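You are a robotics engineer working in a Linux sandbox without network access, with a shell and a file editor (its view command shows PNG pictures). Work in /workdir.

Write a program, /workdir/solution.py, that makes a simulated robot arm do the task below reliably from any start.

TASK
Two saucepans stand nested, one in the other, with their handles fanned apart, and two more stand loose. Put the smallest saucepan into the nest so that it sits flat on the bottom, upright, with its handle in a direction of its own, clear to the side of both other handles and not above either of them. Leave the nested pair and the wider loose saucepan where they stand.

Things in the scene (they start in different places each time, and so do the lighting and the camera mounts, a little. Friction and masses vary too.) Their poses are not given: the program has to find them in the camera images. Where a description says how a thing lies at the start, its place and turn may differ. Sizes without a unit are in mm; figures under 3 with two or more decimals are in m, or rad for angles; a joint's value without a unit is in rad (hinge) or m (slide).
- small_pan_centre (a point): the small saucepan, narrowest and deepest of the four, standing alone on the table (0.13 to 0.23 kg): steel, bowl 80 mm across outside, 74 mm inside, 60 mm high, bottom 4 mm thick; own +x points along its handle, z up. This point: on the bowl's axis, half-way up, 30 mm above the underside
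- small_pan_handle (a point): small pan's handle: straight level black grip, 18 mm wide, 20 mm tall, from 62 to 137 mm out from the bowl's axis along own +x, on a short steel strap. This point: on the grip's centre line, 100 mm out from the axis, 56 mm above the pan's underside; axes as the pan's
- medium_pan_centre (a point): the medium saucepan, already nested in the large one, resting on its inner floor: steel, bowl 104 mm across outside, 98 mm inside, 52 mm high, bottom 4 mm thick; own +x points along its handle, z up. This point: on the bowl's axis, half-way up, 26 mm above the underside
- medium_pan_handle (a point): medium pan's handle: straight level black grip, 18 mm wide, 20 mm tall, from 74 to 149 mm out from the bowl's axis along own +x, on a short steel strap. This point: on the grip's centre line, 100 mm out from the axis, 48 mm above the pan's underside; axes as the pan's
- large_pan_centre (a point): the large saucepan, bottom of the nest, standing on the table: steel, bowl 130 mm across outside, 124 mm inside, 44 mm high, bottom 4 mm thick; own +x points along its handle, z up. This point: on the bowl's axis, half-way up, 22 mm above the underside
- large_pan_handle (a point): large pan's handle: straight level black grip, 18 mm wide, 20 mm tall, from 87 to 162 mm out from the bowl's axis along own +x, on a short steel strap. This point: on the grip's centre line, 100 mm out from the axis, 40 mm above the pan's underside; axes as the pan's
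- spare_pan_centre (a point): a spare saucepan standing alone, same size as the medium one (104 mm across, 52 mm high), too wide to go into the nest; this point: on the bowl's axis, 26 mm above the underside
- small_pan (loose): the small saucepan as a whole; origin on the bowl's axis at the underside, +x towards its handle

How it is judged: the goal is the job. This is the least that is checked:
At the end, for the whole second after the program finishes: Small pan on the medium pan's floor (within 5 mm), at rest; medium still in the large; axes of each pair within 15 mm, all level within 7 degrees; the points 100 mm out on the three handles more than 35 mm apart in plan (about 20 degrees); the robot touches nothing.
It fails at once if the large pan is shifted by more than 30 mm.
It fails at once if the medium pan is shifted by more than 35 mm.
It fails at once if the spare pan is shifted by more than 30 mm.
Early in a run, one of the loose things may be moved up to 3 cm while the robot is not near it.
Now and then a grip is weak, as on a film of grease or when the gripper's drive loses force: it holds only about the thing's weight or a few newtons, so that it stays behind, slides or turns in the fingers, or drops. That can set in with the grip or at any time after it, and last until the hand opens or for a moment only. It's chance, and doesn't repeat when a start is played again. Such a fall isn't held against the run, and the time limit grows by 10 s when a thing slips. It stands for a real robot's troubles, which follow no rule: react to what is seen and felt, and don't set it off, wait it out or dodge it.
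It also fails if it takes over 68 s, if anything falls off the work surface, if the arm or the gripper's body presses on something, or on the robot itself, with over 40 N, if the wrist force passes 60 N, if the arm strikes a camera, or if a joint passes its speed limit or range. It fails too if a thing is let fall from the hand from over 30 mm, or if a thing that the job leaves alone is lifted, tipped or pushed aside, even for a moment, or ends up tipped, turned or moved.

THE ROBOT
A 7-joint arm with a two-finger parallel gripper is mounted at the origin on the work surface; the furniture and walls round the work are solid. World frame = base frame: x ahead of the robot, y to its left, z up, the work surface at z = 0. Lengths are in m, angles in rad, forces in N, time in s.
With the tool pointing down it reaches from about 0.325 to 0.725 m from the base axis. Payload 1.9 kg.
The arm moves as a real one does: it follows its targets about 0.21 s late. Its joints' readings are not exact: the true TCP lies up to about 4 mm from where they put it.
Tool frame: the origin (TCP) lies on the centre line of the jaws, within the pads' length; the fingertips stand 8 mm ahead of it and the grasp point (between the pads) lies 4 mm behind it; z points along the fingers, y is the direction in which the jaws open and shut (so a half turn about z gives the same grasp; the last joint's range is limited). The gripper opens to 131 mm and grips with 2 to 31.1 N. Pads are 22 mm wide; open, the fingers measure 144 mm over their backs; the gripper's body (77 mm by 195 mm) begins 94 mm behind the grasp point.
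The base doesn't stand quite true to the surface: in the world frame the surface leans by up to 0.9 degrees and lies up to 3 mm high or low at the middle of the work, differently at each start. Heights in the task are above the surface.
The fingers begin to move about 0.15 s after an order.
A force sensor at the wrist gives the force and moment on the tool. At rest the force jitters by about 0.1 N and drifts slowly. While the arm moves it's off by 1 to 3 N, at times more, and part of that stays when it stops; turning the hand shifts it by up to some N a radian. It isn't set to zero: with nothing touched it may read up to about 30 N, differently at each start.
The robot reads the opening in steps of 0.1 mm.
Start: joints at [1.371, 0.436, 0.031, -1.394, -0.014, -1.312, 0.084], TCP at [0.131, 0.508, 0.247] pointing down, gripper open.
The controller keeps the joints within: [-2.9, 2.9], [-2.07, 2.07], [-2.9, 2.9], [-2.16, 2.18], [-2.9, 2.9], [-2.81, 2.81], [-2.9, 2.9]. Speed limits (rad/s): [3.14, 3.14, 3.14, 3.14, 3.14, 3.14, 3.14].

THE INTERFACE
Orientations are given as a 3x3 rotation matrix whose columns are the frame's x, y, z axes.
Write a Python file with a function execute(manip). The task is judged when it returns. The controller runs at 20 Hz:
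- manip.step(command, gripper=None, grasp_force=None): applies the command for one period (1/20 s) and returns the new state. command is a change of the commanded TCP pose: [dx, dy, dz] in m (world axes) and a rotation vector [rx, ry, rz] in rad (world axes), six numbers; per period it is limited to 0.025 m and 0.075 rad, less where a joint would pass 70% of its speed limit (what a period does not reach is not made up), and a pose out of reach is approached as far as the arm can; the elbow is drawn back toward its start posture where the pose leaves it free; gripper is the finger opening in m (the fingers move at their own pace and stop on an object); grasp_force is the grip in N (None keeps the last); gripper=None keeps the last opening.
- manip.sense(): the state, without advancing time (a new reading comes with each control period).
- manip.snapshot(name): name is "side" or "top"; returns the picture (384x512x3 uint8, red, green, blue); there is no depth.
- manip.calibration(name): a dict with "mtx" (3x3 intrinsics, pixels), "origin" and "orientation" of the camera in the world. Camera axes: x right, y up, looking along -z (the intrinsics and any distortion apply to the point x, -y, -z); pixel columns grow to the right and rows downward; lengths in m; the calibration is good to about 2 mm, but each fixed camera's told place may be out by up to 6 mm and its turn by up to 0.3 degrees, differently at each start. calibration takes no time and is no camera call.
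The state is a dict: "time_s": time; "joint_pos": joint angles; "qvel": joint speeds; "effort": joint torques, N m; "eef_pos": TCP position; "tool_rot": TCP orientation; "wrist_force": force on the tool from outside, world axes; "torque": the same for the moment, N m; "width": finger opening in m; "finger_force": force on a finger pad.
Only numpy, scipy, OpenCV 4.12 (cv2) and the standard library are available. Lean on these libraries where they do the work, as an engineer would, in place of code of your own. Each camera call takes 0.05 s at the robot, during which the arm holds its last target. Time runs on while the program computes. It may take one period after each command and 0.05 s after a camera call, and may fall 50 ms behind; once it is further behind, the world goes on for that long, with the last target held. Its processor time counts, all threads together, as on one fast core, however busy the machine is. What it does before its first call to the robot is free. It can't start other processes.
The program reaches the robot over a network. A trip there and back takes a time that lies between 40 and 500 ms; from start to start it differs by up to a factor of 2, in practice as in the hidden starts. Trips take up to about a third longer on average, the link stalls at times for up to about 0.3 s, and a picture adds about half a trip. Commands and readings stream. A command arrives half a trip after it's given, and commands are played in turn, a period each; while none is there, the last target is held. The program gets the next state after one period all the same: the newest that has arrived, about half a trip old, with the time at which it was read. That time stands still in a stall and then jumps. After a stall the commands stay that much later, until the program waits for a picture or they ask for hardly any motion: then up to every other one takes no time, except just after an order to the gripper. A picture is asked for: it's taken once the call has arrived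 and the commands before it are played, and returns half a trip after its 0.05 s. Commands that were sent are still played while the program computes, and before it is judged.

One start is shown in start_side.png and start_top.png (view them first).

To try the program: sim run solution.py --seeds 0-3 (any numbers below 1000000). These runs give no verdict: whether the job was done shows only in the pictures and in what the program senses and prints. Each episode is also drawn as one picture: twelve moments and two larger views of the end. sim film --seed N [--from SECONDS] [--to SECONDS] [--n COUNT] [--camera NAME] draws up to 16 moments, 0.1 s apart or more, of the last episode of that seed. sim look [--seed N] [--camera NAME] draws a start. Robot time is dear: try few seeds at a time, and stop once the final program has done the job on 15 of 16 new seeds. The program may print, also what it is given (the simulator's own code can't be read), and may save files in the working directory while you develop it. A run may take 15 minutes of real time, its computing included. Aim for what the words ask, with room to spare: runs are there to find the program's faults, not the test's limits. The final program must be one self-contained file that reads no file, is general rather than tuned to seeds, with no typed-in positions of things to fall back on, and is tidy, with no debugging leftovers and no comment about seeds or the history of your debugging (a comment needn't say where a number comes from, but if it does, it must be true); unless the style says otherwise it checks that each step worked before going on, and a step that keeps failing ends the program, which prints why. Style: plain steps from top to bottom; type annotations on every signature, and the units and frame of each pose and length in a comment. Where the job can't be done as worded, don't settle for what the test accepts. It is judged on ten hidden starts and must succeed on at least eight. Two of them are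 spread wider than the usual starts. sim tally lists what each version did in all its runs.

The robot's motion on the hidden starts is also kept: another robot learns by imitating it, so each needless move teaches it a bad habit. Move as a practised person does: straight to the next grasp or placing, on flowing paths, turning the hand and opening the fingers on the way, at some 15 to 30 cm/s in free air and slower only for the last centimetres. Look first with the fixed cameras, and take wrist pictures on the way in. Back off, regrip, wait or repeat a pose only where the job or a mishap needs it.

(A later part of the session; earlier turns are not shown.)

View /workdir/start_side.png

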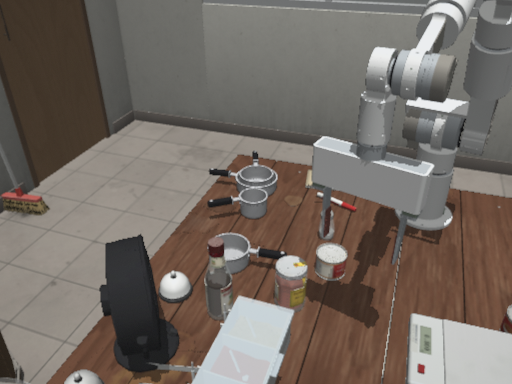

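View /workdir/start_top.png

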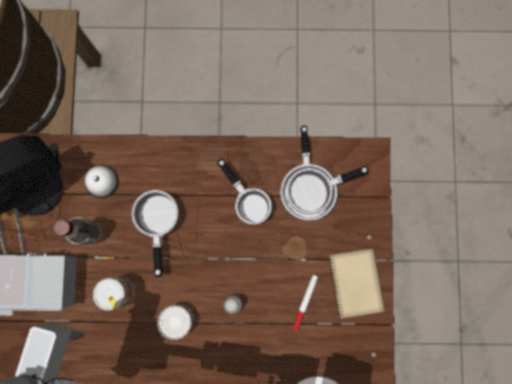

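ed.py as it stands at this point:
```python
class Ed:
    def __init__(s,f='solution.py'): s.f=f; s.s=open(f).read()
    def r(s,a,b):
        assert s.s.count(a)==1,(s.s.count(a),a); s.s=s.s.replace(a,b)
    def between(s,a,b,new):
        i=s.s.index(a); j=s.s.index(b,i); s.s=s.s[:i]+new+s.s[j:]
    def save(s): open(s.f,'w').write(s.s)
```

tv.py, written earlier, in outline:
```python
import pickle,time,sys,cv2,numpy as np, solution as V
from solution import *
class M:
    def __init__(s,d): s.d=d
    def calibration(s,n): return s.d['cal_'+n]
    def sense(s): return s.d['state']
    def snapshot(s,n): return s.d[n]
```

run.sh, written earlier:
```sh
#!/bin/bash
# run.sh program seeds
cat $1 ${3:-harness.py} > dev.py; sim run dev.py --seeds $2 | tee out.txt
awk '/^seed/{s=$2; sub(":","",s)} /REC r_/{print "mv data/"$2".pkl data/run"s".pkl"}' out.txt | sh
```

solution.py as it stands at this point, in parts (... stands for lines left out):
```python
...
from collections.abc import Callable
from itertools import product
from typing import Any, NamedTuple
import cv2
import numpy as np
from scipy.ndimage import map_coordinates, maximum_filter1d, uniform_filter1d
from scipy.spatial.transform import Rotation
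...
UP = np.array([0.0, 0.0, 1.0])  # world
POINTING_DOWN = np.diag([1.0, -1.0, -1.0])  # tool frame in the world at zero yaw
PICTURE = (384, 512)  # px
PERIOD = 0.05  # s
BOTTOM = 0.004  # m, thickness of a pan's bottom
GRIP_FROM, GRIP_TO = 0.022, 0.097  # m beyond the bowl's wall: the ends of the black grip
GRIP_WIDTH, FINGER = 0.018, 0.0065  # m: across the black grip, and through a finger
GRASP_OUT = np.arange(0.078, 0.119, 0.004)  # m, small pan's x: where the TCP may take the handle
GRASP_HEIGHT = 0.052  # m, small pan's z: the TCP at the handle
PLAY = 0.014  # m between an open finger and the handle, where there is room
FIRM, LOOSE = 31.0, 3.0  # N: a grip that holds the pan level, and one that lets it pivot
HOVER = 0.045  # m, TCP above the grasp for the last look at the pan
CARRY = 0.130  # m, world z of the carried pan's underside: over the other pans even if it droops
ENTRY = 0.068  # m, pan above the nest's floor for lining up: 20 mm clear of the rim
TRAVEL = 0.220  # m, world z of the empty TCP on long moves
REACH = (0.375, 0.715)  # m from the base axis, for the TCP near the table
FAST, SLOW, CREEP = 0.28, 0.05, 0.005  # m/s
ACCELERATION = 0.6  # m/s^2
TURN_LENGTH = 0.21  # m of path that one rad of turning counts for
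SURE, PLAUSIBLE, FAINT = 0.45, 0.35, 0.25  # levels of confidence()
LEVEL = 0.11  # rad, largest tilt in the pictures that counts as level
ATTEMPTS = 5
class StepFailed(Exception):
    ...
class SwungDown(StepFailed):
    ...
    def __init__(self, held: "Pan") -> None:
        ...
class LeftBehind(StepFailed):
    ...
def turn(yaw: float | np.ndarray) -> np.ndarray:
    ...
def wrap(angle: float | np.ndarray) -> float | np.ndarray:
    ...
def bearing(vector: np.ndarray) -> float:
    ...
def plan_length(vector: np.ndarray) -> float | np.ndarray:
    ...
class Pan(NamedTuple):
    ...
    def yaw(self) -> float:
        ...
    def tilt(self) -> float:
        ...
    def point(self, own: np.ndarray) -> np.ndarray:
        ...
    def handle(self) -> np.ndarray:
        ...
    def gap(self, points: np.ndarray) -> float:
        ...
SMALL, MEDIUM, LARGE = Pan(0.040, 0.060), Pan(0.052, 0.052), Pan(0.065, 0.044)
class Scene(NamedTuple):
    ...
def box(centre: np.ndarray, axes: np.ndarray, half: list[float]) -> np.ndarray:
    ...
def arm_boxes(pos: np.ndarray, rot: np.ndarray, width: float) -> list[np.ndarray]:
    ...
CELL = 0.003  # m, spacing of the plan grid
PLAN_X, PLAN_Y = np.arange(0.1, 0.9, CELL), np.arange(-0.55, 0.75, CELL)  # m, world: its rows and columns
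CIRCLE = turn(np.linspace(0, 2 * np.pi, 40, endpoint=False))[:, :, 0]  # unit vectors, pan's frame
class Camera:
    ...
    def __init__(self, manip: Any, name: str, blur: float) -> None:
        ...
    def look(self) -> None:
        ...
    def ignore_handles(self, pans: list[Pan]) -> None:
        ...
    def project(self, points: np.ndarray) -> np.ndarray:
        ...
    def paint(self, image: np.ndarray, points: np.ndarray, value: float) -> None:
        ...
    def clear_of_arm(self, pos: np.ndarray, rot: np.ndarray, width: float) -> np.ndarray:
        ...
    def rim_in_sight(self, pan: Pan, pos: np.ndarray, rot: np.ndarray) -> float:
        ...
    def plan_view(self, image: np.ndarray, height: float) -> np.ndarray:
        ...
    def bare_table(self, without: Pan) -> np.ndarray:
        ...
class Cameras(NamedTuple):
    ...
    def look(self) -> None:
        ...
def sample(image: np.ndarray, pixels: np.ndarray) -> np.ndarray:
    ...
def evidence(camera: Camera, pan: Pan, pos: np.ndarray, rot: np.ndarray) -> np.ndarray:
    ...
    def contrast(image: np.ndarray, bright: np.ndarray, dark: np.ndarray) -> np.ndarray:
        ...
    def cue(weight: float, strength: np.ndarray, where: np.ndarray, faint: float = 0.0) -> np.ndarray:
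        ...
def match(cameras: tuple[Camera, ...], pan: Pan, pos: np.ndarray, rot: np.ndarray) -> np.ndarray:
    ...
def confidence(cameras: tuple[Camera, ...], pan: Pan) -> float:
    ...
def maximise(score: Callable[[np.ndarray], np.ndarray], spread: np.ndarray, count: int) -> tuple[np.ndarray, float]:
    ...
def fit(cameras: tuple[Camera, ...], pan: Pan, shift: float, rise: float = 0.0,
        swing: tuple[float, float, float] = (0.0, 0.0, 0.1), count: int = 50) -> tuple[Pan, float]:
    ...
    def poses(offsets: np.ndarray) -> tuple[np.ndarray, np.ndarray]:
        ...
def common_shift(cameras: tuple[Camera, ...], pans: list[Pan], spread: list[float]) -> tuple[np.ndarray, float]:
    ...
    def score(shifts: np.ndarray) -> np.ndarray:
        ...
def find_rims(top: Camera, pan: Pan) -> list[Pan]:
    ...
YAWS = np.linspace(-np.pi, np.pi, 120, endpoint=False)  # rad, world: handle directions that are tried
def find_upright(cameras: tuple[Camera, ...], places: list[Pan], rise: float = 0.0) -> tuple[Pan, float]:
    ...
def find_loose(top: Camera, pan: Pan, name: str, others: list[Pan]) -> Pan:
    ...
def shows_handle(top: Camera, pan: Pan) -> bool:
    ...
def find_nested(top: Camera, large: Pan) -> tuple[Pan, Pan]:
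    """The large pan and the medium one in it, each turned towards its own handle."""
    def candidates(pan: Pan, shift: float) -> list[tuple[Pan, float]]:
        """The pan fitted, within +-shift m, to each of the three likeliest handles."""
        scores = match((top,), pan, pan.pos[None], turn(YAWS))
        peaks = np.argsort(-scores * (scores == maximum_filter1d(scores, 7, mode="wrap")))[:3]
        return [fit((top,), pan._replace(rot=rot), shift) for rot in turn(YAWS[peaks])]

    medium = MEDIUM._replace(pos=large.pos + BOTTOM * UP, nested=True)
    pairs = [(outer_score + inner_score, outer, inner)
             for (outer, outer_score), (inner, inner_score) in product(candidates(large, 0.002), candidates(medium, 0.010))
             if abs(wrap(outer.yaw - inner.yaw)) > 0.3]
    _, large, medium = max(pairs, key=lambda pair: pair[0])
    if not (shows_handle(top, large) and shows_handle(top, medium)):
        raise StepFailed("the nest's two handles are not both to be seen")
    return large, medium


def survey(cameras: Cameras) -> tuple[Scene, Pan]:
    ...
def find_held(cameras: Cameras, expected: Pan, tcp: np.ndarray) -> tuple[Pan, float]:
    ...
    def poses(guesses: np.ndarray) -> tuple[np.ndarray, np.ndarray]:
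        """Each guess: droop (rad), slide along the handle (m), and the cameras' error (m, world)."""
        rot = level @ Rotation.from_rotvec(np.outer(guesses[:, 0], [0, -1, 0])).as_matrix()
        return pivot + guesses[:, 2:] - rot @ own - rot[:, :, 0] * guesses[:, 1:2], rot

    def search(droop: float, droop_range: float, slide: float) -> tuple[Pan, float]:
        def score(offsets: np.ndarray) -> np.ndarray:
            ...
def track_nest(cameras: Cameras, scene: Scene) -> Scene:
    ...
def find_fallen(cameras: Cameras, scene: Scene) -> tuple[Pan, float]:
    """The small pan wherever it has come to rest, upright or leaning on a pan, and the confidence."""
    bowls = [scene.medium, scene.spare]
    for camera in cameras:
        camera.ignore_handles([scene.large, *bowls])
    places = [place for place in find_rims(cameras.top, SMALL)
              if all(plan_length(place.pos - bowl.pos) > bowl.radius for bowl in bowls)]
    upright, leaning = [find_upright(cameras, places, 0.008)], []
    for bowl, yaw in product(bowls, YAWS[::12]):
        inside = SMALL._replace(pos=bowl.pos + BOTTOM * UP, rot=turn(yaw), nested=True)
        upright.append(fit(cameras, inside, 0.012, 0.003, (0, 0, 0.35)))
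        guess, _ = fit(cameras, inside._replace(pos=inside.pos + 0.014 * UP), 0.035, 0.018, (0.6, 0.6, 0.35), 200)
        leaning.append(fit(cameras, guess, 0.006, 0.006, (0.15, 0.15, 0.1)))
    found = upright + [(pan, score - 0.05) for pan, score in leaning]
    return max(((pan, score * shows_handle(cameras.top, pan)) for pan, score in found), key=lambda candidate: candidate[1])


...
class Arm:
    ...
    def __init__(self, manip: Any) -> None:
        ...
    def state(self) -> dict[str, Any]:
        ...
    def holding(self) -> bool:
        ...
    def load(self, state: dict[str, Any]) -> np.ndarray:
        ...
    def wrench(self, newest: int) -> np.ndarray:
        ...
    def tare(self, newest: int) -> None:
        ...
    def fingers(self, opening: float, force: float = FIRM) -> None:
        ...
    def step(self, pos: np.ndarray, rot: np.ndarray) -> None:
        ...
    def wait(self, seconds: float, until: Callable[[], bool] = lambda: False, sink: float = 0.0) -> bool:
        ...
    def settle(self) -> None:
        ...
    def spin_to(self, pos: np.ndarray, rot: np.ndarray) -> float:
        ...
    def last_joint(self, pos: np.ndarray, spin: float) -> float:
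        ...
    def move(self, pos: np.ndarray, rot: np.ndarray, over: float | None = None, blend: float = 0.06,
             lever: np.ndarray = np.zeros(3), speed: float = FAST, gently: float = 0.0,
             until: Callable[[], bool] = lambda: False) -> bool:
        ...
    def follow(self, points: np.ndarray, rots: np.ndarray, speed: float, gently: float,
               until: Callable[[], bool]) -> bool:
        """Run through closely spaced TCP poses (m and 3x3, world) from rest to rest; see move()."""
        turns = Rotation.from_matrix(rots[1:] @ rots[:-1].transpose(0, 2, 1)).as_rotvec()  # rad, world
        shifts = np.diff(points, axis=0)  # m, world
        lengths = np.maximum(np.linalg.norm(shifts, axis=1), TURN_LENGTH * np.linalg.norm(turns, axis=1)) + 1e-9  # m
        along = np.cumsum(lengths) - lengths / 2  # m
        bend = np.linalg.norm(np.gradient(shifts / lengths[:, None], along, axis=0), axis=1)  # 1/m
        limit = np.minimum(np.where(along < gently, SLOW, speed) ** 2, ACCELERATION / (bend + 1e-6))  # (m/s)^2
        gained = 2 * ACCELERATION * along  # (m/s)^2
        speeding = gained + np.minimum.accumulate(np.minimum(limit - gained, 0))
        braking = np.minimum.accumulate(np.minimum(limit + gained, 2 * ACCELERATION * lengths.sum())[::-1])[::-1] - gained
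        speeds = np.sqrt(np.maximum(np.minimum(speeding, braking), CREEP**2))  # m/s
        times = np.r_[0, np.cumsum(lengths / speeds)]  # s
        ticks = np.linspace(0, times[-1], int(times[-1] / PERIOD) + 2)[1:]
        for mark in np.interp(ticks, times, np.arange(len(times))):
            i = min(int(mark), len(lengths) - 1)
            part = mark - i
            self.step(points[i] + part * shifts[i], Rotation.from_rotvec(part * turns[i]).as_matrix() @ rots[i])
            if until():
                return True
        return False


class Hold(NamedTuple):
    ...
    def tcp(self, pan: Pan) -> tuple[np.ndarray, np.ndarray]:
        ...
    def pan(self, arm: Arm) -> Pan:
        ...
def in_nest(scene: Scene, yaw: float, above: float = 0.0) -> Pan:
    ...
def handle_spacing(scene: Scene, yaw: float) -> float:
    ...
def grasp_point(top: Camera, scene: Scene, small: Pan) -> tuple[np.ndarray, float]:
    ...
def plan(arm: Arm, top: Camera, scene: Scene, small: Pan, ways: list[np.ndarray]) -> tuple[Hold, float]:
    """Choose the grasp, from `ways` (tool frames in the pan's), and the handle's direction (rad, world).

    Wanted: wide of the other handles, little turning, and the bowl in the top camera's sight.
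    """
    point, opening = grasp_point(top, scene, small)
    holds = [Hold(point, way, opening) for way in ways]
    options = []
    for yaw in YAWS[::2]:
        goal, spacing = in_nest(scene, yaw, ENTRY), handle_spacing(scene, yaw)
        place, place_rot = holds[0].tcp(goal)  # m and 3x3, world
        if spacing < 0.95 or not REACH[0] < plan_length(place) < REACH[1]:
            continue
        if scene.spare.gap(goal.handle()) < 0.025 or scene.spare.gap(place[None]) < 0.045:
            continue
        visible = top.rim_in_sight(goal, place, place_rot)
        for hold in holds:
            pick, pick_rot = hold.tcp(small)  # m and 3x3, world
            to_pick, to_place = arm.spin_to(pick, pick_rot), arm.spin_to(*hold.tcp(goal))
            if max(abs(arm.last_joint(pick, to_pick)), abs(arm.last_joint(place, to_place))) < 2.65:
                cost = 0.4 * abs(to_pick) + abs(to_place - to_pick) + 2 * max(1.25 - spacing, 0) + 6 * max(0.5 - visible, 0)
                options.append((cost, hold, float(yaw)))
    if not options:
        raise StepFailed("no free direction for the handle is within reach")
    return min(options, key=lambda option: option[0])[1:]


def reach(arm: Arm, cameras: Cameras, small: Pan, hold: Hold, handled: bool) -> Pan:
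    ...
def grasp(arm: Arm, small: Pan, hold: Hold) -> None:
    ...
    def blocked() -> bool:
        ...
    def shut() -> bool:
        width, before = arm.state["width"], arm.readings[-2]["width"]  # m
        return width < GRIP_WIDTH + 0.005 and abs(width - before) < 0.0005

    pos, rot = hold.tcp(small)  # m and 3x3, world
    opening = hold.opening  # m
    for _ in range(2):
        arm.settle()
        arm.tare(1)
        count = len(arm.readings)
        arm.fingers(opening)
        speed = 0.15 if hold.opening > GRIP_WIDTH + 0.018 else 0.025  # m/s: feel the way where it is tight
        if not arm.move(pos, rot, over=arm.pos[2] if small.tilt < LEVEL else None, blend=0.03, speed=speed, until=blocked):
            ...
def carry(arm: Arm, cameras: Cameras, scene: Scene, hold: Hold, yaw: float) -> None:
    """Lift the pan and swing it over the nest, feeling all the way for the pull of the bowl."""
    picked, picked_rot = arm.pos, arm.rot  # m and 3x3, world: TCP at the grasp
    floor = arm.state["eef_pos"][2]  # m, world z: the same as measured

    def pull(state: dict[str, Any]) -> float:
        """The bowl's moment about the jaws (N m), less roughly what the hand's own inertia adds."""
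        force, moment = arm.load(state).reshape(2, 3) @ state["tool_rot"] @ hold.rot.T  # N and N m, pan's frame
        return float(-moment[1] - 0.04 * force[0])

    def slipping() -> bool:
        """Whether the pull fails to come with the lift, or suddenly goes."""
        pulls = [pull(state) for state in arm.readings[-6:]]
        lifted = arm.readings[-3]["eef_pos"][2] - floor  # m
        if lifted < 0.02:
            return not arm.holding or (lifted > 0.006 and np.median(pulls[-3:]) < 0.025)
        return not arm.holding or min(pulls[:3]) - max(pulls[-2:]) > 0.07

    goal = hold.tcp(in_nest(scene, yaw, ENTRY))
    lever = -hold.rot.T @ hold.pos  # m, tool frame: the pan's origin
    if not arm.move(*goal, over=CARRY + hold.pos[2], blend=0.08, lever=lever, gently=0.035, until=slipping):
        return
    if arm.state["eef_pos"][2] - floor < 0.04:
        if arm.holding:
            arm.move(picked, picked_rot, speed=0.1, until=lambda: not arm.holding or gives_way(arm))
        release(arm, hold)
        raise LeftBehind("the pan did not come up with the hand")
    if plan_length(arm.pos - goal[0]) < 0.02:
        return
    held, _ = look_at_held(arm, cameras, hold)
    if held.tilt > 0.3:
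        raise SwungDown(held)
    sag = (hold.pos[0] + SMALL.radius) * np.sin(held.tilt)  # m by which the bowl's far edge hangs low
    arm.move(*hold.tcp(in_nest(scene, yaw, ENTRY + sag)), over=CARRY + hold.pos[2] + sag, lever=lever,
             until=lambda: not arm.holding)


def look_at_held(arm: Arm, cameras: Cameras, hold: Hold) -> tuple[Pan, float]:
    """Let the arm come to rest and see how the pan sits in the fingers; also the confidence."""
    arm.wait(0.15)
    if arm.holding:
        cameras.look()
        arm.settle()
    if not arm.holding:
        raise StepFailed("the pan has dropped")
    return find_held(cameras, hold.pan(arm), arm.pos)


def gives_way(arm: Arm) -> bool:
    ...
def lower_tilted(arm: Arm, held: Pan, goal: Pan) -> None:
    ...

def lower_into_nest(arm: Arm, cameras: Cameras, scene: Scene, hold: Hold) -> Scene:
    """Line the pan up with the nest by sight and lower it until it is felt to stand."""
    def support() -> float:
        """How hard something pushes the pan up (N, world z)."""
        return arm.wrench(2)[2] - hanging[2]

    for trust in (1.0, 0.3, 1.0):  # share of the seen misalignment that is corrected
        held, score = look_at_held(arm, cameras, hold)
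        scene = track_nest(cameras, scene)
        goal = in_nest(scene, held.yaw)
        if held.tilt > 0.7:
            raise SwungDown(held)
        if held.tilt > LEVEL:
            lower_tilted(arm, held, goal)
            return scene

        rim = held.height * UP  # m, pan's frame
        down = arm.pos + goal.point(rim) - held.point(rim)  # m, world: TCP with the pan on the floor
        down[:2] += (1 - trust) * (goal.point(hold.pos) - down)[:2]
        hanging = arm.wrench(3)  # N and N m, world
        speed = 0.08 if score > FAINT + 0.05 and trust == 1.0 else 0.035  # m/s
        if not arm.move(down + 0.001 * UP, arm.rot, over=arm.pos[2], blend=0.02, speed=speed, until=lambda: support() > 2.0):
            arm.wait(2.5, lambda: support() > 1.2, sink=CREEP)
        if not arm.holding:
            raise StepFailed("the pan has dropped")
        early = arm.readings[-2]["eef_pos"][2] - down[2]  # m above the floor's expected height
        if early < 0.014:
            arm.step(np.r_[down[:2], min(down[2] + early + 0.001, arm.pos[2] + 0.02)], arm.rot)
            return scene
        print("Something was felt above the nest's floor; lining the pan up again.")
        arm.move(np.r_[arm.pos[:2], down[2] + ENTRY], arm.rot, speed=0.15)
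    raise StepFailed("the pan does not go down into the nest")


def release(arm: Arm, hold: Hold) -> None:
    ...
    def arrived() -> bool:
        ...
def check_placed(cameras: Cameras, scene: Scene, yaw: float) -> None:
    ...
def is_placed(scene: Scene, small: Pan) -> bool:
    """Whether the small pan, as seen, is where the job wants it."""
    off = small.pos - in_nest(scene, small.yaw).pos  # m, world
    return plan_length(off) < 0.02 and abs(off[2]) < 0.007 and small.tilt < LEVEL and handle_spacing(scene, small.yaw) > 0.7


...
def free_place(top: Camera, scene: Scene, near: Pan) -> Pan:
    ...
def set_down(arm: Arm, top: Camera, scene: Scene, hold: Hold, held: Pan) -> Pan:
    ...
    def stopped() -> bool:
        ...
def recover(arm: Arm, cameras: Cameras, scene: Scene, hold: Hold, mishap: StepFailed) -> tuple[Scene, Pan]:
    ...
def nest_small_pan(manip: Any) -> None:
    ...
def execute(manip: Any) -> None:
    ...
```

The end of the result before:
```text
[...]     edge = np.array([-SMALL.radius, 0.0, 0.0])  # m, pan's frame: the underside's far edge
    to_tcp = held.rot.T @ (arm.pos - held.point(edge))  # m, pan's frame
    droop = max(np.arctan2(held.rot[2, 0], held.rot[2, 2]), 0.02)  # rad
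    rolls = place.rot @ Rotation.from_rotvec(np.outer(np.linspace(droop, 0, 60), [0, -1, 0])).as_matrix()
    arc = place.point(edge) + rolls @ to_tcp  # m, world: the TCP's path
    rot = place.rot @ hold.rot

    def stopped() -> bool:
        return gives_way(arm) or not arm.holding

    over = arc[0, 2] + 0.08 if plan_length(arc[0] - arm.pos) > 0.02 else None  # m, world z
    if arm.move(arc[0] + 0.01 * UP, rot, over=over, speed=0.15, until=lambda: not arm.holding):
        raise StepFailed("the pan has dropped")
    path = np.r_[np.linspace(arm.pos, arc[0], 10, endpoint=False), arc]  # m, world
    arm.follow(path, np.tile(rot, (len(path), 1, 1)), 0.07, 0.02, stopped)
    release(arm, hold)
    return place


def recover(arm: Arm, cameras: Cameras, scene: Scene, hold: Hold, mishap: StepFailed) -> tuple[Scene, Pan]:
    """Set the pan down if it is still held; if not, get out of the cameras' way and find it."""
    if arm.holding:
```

```bash
cd /workdir; python3 - <<'E'
from ed import Ed
e=Ed()
e.r('''    pairs = [(outer_score + inner_score, outer, inner)
             for (outer, outer_score), (inner, inner_score) in product(candidates(large, 0.002), candidates(medium, 0.010))
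''','''    outers, inners = candidates(large, 0.002), candidates(medium, 0.010)
    pairs = [(outer_score + inner_score, outer, inner)
             for (outer, outer_score), (inner, inner_score) in product(outers, inners)
''')
e.r('''    return max(((pan, score * shows_handle(cameras.top, pan)) for pan, score in found), key=lambda candidate: candidate[1])''','''    found = [(pan, score if shows_handle(cameras.top, pan) else 0.0) for pan, score in found]
    return max(found, key=lambda candidate: candidate[1])''')
e.between("        gained = 2 * ACC","        speeds = np.sqrt",'''        behind, ahead = 2 * ACCELERATION * along, 2 * ACCELERATION * (lengths.sum() - along)  # (m/s)^2
        speeding = behind + np.minimum.accumulate(np.minimum(limit - behind, 0))
        braking = ahead + np.minimum.accumulate(np.minimum(limit - ahead, 0)[::-1])[::-1]
''')
e.r("                cost = 0.4 * abs(to_pick) + abs(to_place - to_pick) + 2 * max","                turning = 0.4 * abs(to_pick) + abs(to_place - to_pick)\n                cost = turning + 2 * max")
e.r("        if not arm.move(pos, rot, over=arm.pos[2] if small.tilt < LEVEL else None, blend","        over = arm.pos[2] if small.tilt < LEVEL else None  # m, world z\n        if not arm.move(pos, rot, over=over, blend")
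e.r("    held, _ = look_at_held(arm, cameras, hold)","    arm.wait(0.25)\n    held, _ = look_at_held(arm, cameras, hold)")
e.r('''"""Let the arm come to rest and see how the pan sits in the fingers; also the confidence."""
    arm.wait(0.15)
''','''"""The pan as it is seen to sit in the fingers, and the confidence."""
''')
e.between("    def support() -> float:","    for trust in",'''    def touching() -> bool:
        """Whether something pushes the pan up; a lighter push counts where the floor is expected."""
        push = arm.wrench(2)[2] - arm.wrench(len(arm.readings) - count + 1)[2]  # N, world z
        return len(arm.readings) > count + 3 and push > (1.2 if arm.state["eef_pos"][2] < down[2] + 0.006 else 2.0)

''')
e.r("        hanging = arm.wrench(3)  # N and N m, world\n","        count = len(arm.readings)\n")
e.r("until=lambda: support() > 2.0","until=touching"); e.r("lambda: support() > 1.2","touching")
e.r("    return plan_length(off) < 0.02 and abs(off[2]) < 0.007 and small.tilt < LEVEL and handle","    seated = plan_length(off) < 0.02 and abs(off[2]) < 0.007 and small.tilt < LEVEL\n    return seated and handle")
e.r('''        """Each guess''','''        """Each guess''')
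e.save()
E
awk 'length>120{print FILENAME":"NR}' solution.py; ./run.sh solution.py 1000-1007 | grep -v -E "REC|plan:|fit:"
cat > ends.py <<'E'
import cv2,glob,sys,numpy as np,os
ims=[]
for s in sys.argv[1:]:
    f=max(glob.glob(f'pics/film_*_{s}.png'),key=os.path.getmtime); im=cv2.imread(f)
    a=cv2.resize(im[775:1025,90:540],(540,300),interpolation=2); b=cv2.resize(im[805:955,810:990],(360,300),interpolation=2)
    ims.append(cv2.putText(np.hstack([a,b]),s,(5,22),0,.7,(0,255,0),2))
ims+=[ims[0]*0]*(len(ims)%2)
cv2.imwrite('m1.png',np.vstack([np.hstack(ims[i:i+2]) for i in range(0,len(ims),2)]))
E
python3 ends.py $(seq 1000 1007)
```

View /workdir/m1.png

```text
seed 1000: ran (16.58 s, 0.66 s of it while the program computed)
  peaks (forces smoothed over 0.04 s; joint_speed as a share of its limit): {'wrist_N': 4.46, 'joint_speed': 0.4}
  printed:
      1.1 survey: L Pan([520.4 -88.9   3.1] yaw -34 tilt 0.0) M Pan([518.3 -90.6   8.9] yaw -99 tilt 0.0) Pan([456.3 287.1  -0.8] yaw -36 tilt 0.0)
     10.1 find_held: Pan([522.2 -79.8 118.9] yaw -151 tilt 5.1) 0.442
    Done: the small pan sits in the nest.
seed 1001: ran (15.98 s, 0.62 s of it while the program computed)
  peaks (forces smoothed over 0.04 s; joint_speed as a share of its limit): {'wrist_N': 8.16, 'joint_speed': 0.37}
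  printed:
      1.1 survey: L Pan([537.7  -9.9   0.1] yaw -131 tilt 0.0) M Pan([537.7  -7.    3.4] yaw 155 tilt 0.0) Pan([402.9 209.4   1.4] yaw 115 tilt 0.0)
     10.2 find_held: Pan([540.8  -8.7  74.8] yaw 84 tilt 0.6) 0.444
    Done: the small pan sits in the nest.
seed 1002: ran (15.68 s, 0.61 s of it while the program computed)
  peaks (forces smoothed over 0.04 s; joint_speed as a share of its limit): {'wrist_N': 6.56, 'joint_speed': 0.28}
  printed:
      1.0 survey: L Pan([539.1 -85.3   2.8] yaw -14 tilt 0.0) M Pan([539.  -85.7   6.2] yaw -90 tilt 0.0) Pan([371.2 391.6  -0.8] yaw -93 tilt 0.0)
      9.9 find_held: Pan([548.4 -89.1  76.4] yaw -150 tilt 0.6) 0.485
    Done: the small pan sits in the nest.
seed 1003: ran (15.96 s, 0.39 s of it while the program computed)
  peaks (forces smoothed over 0.04 s; joint_speed as a share of its limit): {'wrist_N': 7.65, 'joint_speed': 0.31}
  printed:
      1.1 survey: L Pan([560.8 -56.4  -3. ] yaw -170 tilt 0.0) M Pan([559.1 -57.9   2.1] yaw 123 tilt 0.0) Pan([379.7 370.4   2.5] yaw 62 tilt 0.0)
      9.8 find_held: Pan([559.1 -61.6  69.4] yaw 60 tilt 0.3) 0.597
    Done: the small pan sits in the nest.
seed 1004: ran (17.42 s, 0.56 s of it while the program computed)
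  peaks (forces smoothed over 0.04 s; joint_speed as a share of its limit): {'wrist_N': 5.19, 'joint_speed': 0.89}
  printed:
      1.5 survey: L Pan([438.9 -23.9   0.1] yaw -42 tilt 0.0) M Pan([440.6 -23.2   3.4] yaw -111 tilt 0.0) Pan([499.4 239.7   0.6] yaw 27 tilt 0.0)
     11.1 find_held: Pan([442.1 -24.5  67.2] yaw 60 tilt 6.5) 0.392
    Done: the small pan sits in the nest.
seed 1005: ran (15.6 s, 0.56 s of it while the program computed)
  peaks (forces smoothed over 0.04 s; joint_speed as a share of its limit): {'wrist_N': 6.76, 'joint_speed': 0.55}
  printed:
      1.0 survey: L Pan([517.9 -20.2   0.3] yaw 134 tilt 0.0) M Pan([514.1 -19.7   3.5] yaw 66 tilt 0.0) Pan([576.3 237.7  -0.6] yaw 134 tilt 0.0)
     10.3 find_held: Pan([508.  -32.3  78.4] yaw -132 tilt 0.6) 0.476
    Done: the small pan sits in the nest.
seed 1006: ran (14.37 s, 0.54 s of it while the program computed)
  peaks (forces smoothed over 0.04 s; joint_speed as a share of its limit): {'wrist_N': 7.32, 'joint_speed': 0.24}
  printed:
      1.0 survey: L Pan([511.4 -18.5  -0.3] yaw 16 tilt 0.0) M Pan([513.2 -19.7   3.1] yaw -55 tilt 0.0) Pan([411.7 100.7   0.6] yaw 82 tilt 0.0)
      9.2 find_held: Pan([514.6 -21.7  72.8] yaw 90 tilt 0.2) 0.489
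    Done: the small pan sits in the nest.
seed 1007: ran (15.92 s, 0.58 s of it while the program computed)
  peaks (forces smoothed over 0.04 s; joint_speed as a share of its limit): {'wrist_N': 8.77, 'joint_speed': 0.27}
  printed:
      1.0 survey: L Pan([ 463.2 -112.8    2.4] yaw 92 tilt 0.0) M Pan([ 460.3 -111.6    7.5] yaw 18 tilt 0.0) Pan([475.3 334.9  -0.6] yaw -79 tilt 0.0)
     10.1 find_held: Pan([ 460.9 -114.6   79.7] yaw -78 tilt 0.4) 0.364
    Done: the small pan sits in the nest.
seed 1000 drawn, picture: /workdir/pics/film_59_1000.png
seed 1001 drawn, picture: /workdir/pics/film_59_1001.png
seed 1002 drawn, picture: /workdir/pics/film_59_1002.png
seed 1003 drawn, picture: /workdir/pics/film_59_1003.png
seed 1004 drawn, picture: /workdir/pics/film_59_1004.png
seed 1005 drawn, picture: /workdir/pics/film_59_1005.png
seed 1006 drawn, picture: /workdir/pics/film_59_1006.png
seed 1007 drawn, picture: /workdir/pics/film_59_1007.png
8 run
```

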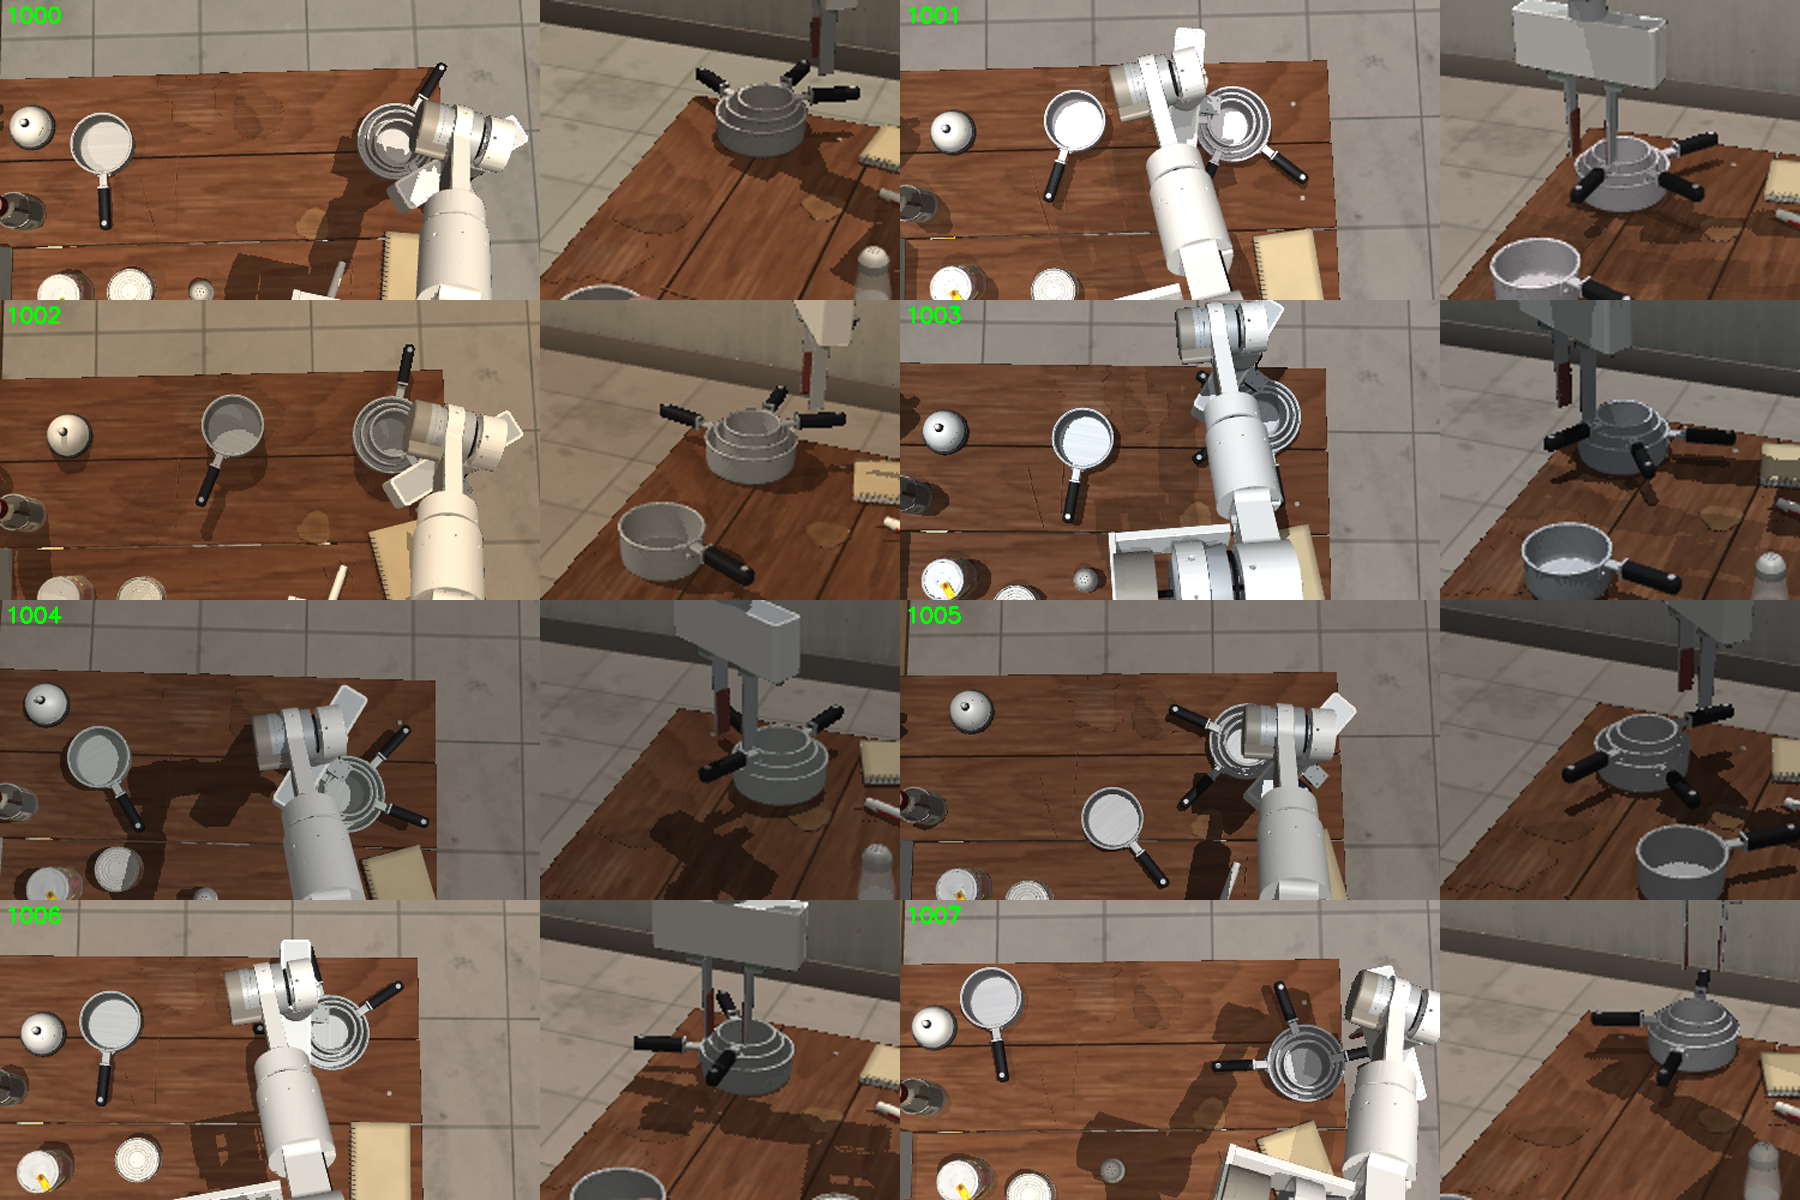

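```bash
cd /workdir; cat > t9.py <<'E'
from tv import *
import glob
np.set_printoptions(precision=2)
for f in sorted(glob.glob('data/run*.pkl')):
    s=f[8:-4]
    if sys.argv[1:] and s not in sys.argv: continue
    L=[x[2] for x in pickle.load(open(f,'rb'))['log']]
    S=[x for x in L if x['fn'] in('carry','lower_into_nest')]
    ev=[(round(b['time_s'],1),round(b['eef_pos'][2],3),round(b['width']*1e3,1),round(b['finger_force'],1)) for a,b in zip([None]+S,S) if a is None or abs(a['finger_force']-b['finger_force'])>.3]
    print(s,[tuple(map(float,x)) for x in ev[:6]])
E
python3 t9.py | cut -c1-190; python3 - <<'E'
from tv import *
np.set_printoptions(precision=2)
for s in (1004,1000,52):
    L=[x[2] for x in pickle.load(open(f'data/run{s}.pkl','rb'))['log'] if x[2]['fn']=='carry' and x[2]['eef_pos'][2]>.08]
    i=int(np.argmax([np.linalg.norm(a['torque']-b['torque']) for a,b in zip(L,L[1:])]))
    for x in L[i-4:i+5]: print(s,'%.2f'%x['time_s'],x['eef_pos'],x['qvel'],x['wrist_force']-L[0]['wrist_force'],x['tool_rot'].T@(x['torque']-L[0]['torque']),'%.1f %.1f'%(x['width']*1e3,x['finger_force']))
E
```

```text
0 [(4.9, 0.054, 18.2, 29.7)]
1 [(5.9, 0.051, 18.0, 30.5)]
10 [(5.2, 0.054, 17.9, 30.6), (8.5, 0.128, 18.0, 2.0)]
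100 [(5.6, 0.049, 17.8, 31.0)]
1000 [(6.0, 0.051, 18.0, 30.5), (6.1, 0.05, 17.8, 29.3), (6.7, 0.062, 17.8, 31.0)]
1001 [(5.8, 0.053, 17.8, 30.9)]
1002 [(5.1, 0.05, 18.2, 29.9)]
1003 [(5.4, 0.054, 17.9, 30.7)]
1004 [(6.9, 0.052, 19.0, 28.6), (11.2, 0.126, 17.8, 31.0)]
1005 [(5.8, 0.05, 18.0, 30.4)]
1006 [(5.7, 0.052, 17.8, 31.0)]
1007 [(5.6, 0.05, 17.8, 31.0)]
101 [(4.9, 0.049, 18.0, 30.3)]
102 [(6.1, 0.051, 18.6, 29.1)]
103 [(6.7, 0.05, 18.3, 30.2), (9.4, 0.152, 17.9, 31.0), (13.3, 0.087, 18.0, 3.0)]
104 [(5.1, 0.051, 18.1, 30.2)]
105 [(5.8, 0.05, 17.9, 30.7)]
106 [(5.7, 0.052, 17.9, 30.8)]
107 [(5.3, 0.05, 18.2, 29.8)]
11 [(6.3, 0.05, 19.2, 1.9), (7.5, 0.072, 9.5, 0.0), (8.3, 0.071, 0.5, 1.2), (8.4, 0.058, 0.4, 0.5), (8.6, 0.053, 3.9, 0.9), (8.7, 0.051, 28.9, 0.6)]
13 [(8.7, 0.053, 17.3, 29.4), (10.5, 0.154, 18.0, 1.8), (10.5, 0.154, 11.9, 0.0)]
14 [(5.8, 0.051, 18.0, 30.4), (8.1, 0.151, 19.5, 0.0), (19.3, 0.052, 17.9, 30.8)]
15 [(5.6, 0.051, 17.8, 31.0), (7.5, 0.15, 18.0, 2.0), (16.7, 0.052, 17.8, 31.0)]
16 [(6.4, 0.051, 18.3, 2.0), (9.2, 0.051, 17.8, 31.0), (9.3, 0.051, 19.4, 0.0), (12.9, 0.053, 17.9, 30.8)]
18 [(5.9, 0.052, 17.8, 30.9), (8.0, 0.181, 18.0, 2.0), (16.1, 0.052, 18.1, 30.0)]
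2 [(5.1, 0.053, 18.0, 30.7)]
20 [(5.7, 0.048, 17.9, 30.7)]
22 [(5.6, 0.05, 17.9, 30.5), (9.8, 0.127, 18.0, 2.0), (10.2, 0.126, 18.3, 0.1)]
23 [(6.2, 0.051, 18.2, 29.9)]
24 [(5.7, 0.054, 18.2, 29.8), (8.0, 0.182, 18.6, 1.9), (8.2, 0.181, 17.8, 31.0), (17.2, 0.053, 18.2, 29.9)]
25 [(4.9, 0.05, 17.8, 31.0)]
3 [(5.2, 0.05, 18.0, 30.6), (12.1, 0.054, 17.8, 31.0)]
4 [(5.5, 0.051, 17.8, 30.9)]
5 [(5.5, 0.053, 17.8, 30.8)]
52 [(6.0, 0.05, 17.9, 30.7), (8.1, 0.181, 17.8, 31.0)]
58 [(6.0, 0.053, 17.9, 30.7)]
59 [(5.8, 0.051, 18.4, 29.6)]
6 [(5.7, 0.052, 17.8, 30.9)]
7 [(6.4, 0.05, 18.2, 29.9), (8.5, 0.151, 18.5, 1.8), (9.8, 0.125, 24.0, 0.0), (11.7, 0.082, 0.4, 0.8), (11.7, 0.08, 0.4, 1.1)]
77 [(5.5, 0.051, 17.9, 30.6)]
8 [(5.8, 0.052, 17.8, 30.9)]
9 [(7.2, 0.051, 18.0, 30.3), (9.1, 0.151, 18.4, 2.1)]
1004 8.60 [0.54 0.27 0.14] [-0.04 -0.21  0.05  0.19 -0.02 -0.39 -0.05] [ 0.28 -0.35  0.77] [0.01 0.02 0.02] 19.0 28.6
1004 8.65 [0.54 0.27 0.15] [-0.06 -0.21  0.04  0.14 -0.02 -0.34 -0.1 ] [ 0.52 -0.41  1.09] [0.03 0.   0.  ] 19.0 28.6
1004 8.71 [0.54 0.27 0.16] [-0.08 -0.21  0.04  0.06 -0.02 -0.26 -0.17] [ 0.13 -0.13  1.2 ] [0.02 0.01 0.01] 19.0 28.6
1004 8.76 [0.54 0.27 0.16] [-0.1  -0.21  0.03 -0.01 -0.01 -0.2  -0.23] [-0.   -0.51  0.94] [0.02 0.   0.01] 19.0 28.6
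1004 8.81 [0.54 0.26 0.17] [-0.12 -0.2   0.02 -0.05 -0.01 -0.11 -0.28] [-0.97  0.11  0.88] [ 0.03 -0.02 -0.01] 19.0 28.6
1004 8.83 [0.54 0.26 0.17] [-0.12 -0.2   0.02 -0.1  -0.01 -0.08 -0.31] [ 0.16 -0.04  1.01] [0.02 0.03 0.01] 19.0 28.6
1004 8.88 [0.54 0.26 0.17] [-0.14 -0.2   0.02 -0.17 -0.   -0.04 -0.38] [ 0.42 -0.25  0.88] [0.03 0.04 0.  ] 19.0 28.6
1004 8.93 [0.54 0.25 0.18] [-0.17 -0.22  0.02 -0.26  0.01  0.01 -0.47] [0.71 0.23 0.49] [ 0.04  0.05 -0.  ] 19.0 28.6
1004 8.99 [0.53 0.24 0.18] [-0.21 -0.25  0.01 -0.36  0.    0.11 -0.61] [0.16 0.34 0.6 ] [ 0.06  0.   -0.  ] 19.0 28.6
1000 8.62 [0.49 0.02 0.18] [-0.19 -0.1  -0.32 -0.22  0.15  0.09  0.71] [ 0.52  0.26 -0.32] [-0.08  0.12  0.04] 17.8 31.0
1000 8.67 [0.49 0.01 0.18] [-0.18 -0.08 -0.3  -0.19  0.12  0.07  0.67] [-0.77 -0.46 -0.55] [-0.06  0.09  0.04] 17.8 31.0
1000 8.72 [0.49 0.   0.18] [-0.16 -0.07 -0.26 -0.17  0.14  0.07  0.69] [ 0.38 -0.72 -0.82] [-0.1   0.12  0.02] 17.8 31.0
1000 8.72 [0.49 0.   0.18] [-0.16 -0.07 -0.26 -0.17  0.14  0.07  0.69] [ 0.38 -0.72 -0.82] [-0.1   0.12  0.02] 17.8 31.0
1000 8.72 [0.49 0.   0.18] [-0.16 -0.07 -0.26 -0.17  0.14  0.07  0.69] [ 0.38 -0.72 -0.82] [-0.1   0.12  0.02] 17.8 31.0
1000 8.84 [ 0.48 -0.02  0.18] [-0.19 -0.04 -0.28 -0.14  0.13  0.05  0.75] [-0.58 -0.4   0.52] [-0.07  0.18  0.02] 17.8 31.0
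1000 8.88 [ 0.48 -0.03  0.18] [-0.19 -0.04 -0.28 -0.12  0.12  0.05  0.77] [-0.24 -1.29 -0.67] [-0.09  0.18  0.04] 17.8 31.0
1000 8.93 [ 0.47 -0.04  0.18] [-0.19 -0.03 -0.27 -0.11  0.13  0.05  0.79] [ 0.18 -1.52 -0.12] [-0.07  0.19  0.01] 17.8 31.0
52 7.83 [0.43 0.08 0.17] [-0.26 -0.13 -0.06 -0.01 -0.01 -0.13 -0.29] [-0.09  1.04  0.58] [ 0.06 -0.02  0.  ] 17.9 30.7
52 7.89 [0.43 0.07 0.18] [-0.34 -0.11 -0.07 -0.06  0.   -0.04 -0.39] [ 0.18  0.53 -0.3 ] [ 0.05  0.05 -0.01] 17.9 30.7
52 7.92 [0.43 0.07 0.18] [-0.36 -0.1  -0.07 -0.08 -0.   -0.04 -0.43] [ 0.17  0.48 -0.12] [ 0.07  0.04 -0.  ] 17.9 30.7
52 7.95 [0.43 0.06 0.18] [-0.4  -0.09 -0.08 -0.09  0.   -0.02 -0.46] [-0.17  0.45 -0.51] [ 0.06 -0.    0.  ] 17.9 30.7
52 8.00 [0.43 0.05 0.18] [-0.44 -0.08 -0.09 -0.09  0.    0.   -0.5 ] [ 0.41  0.25 -0.39] [ 0.05 -0.01  0.  ] 17.9 30.7
52 8.07 [0.43 0.03 0.18] [-0.43 -0.04 -0.11 -0.13 -0.   -0.16 -0.51] [-0.71  0.56  0.57] [ 0.08 -0.31 -0.  ] 17.8 31.0
52 8.13 [0.43 0.02 0.18] [-0.43 -0.03 -0.07 -0.06  0.    0.06 -0.46] [ 0.3  -0.31  0.13] [ 0.03 -0.09 -0.  ] 17.8 31.0
52 8.18 [0.43 0.01 0.18] [-0.4  -0.02 -0.06 -0.07  0.02  0.07 -0.45] [ 0.87 -0.18  0.61] [-0.04  0.03  0.  ] 17.8 31.0
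52 8.25 [ 0.43 -0.    0.18] [-0.35  0.02 -0.03 -0.1   0.03  0.11 -0.39] [ 0.34 -0.35  0.21] [-0.07  0.02  0.01] 17.8 31.0
```

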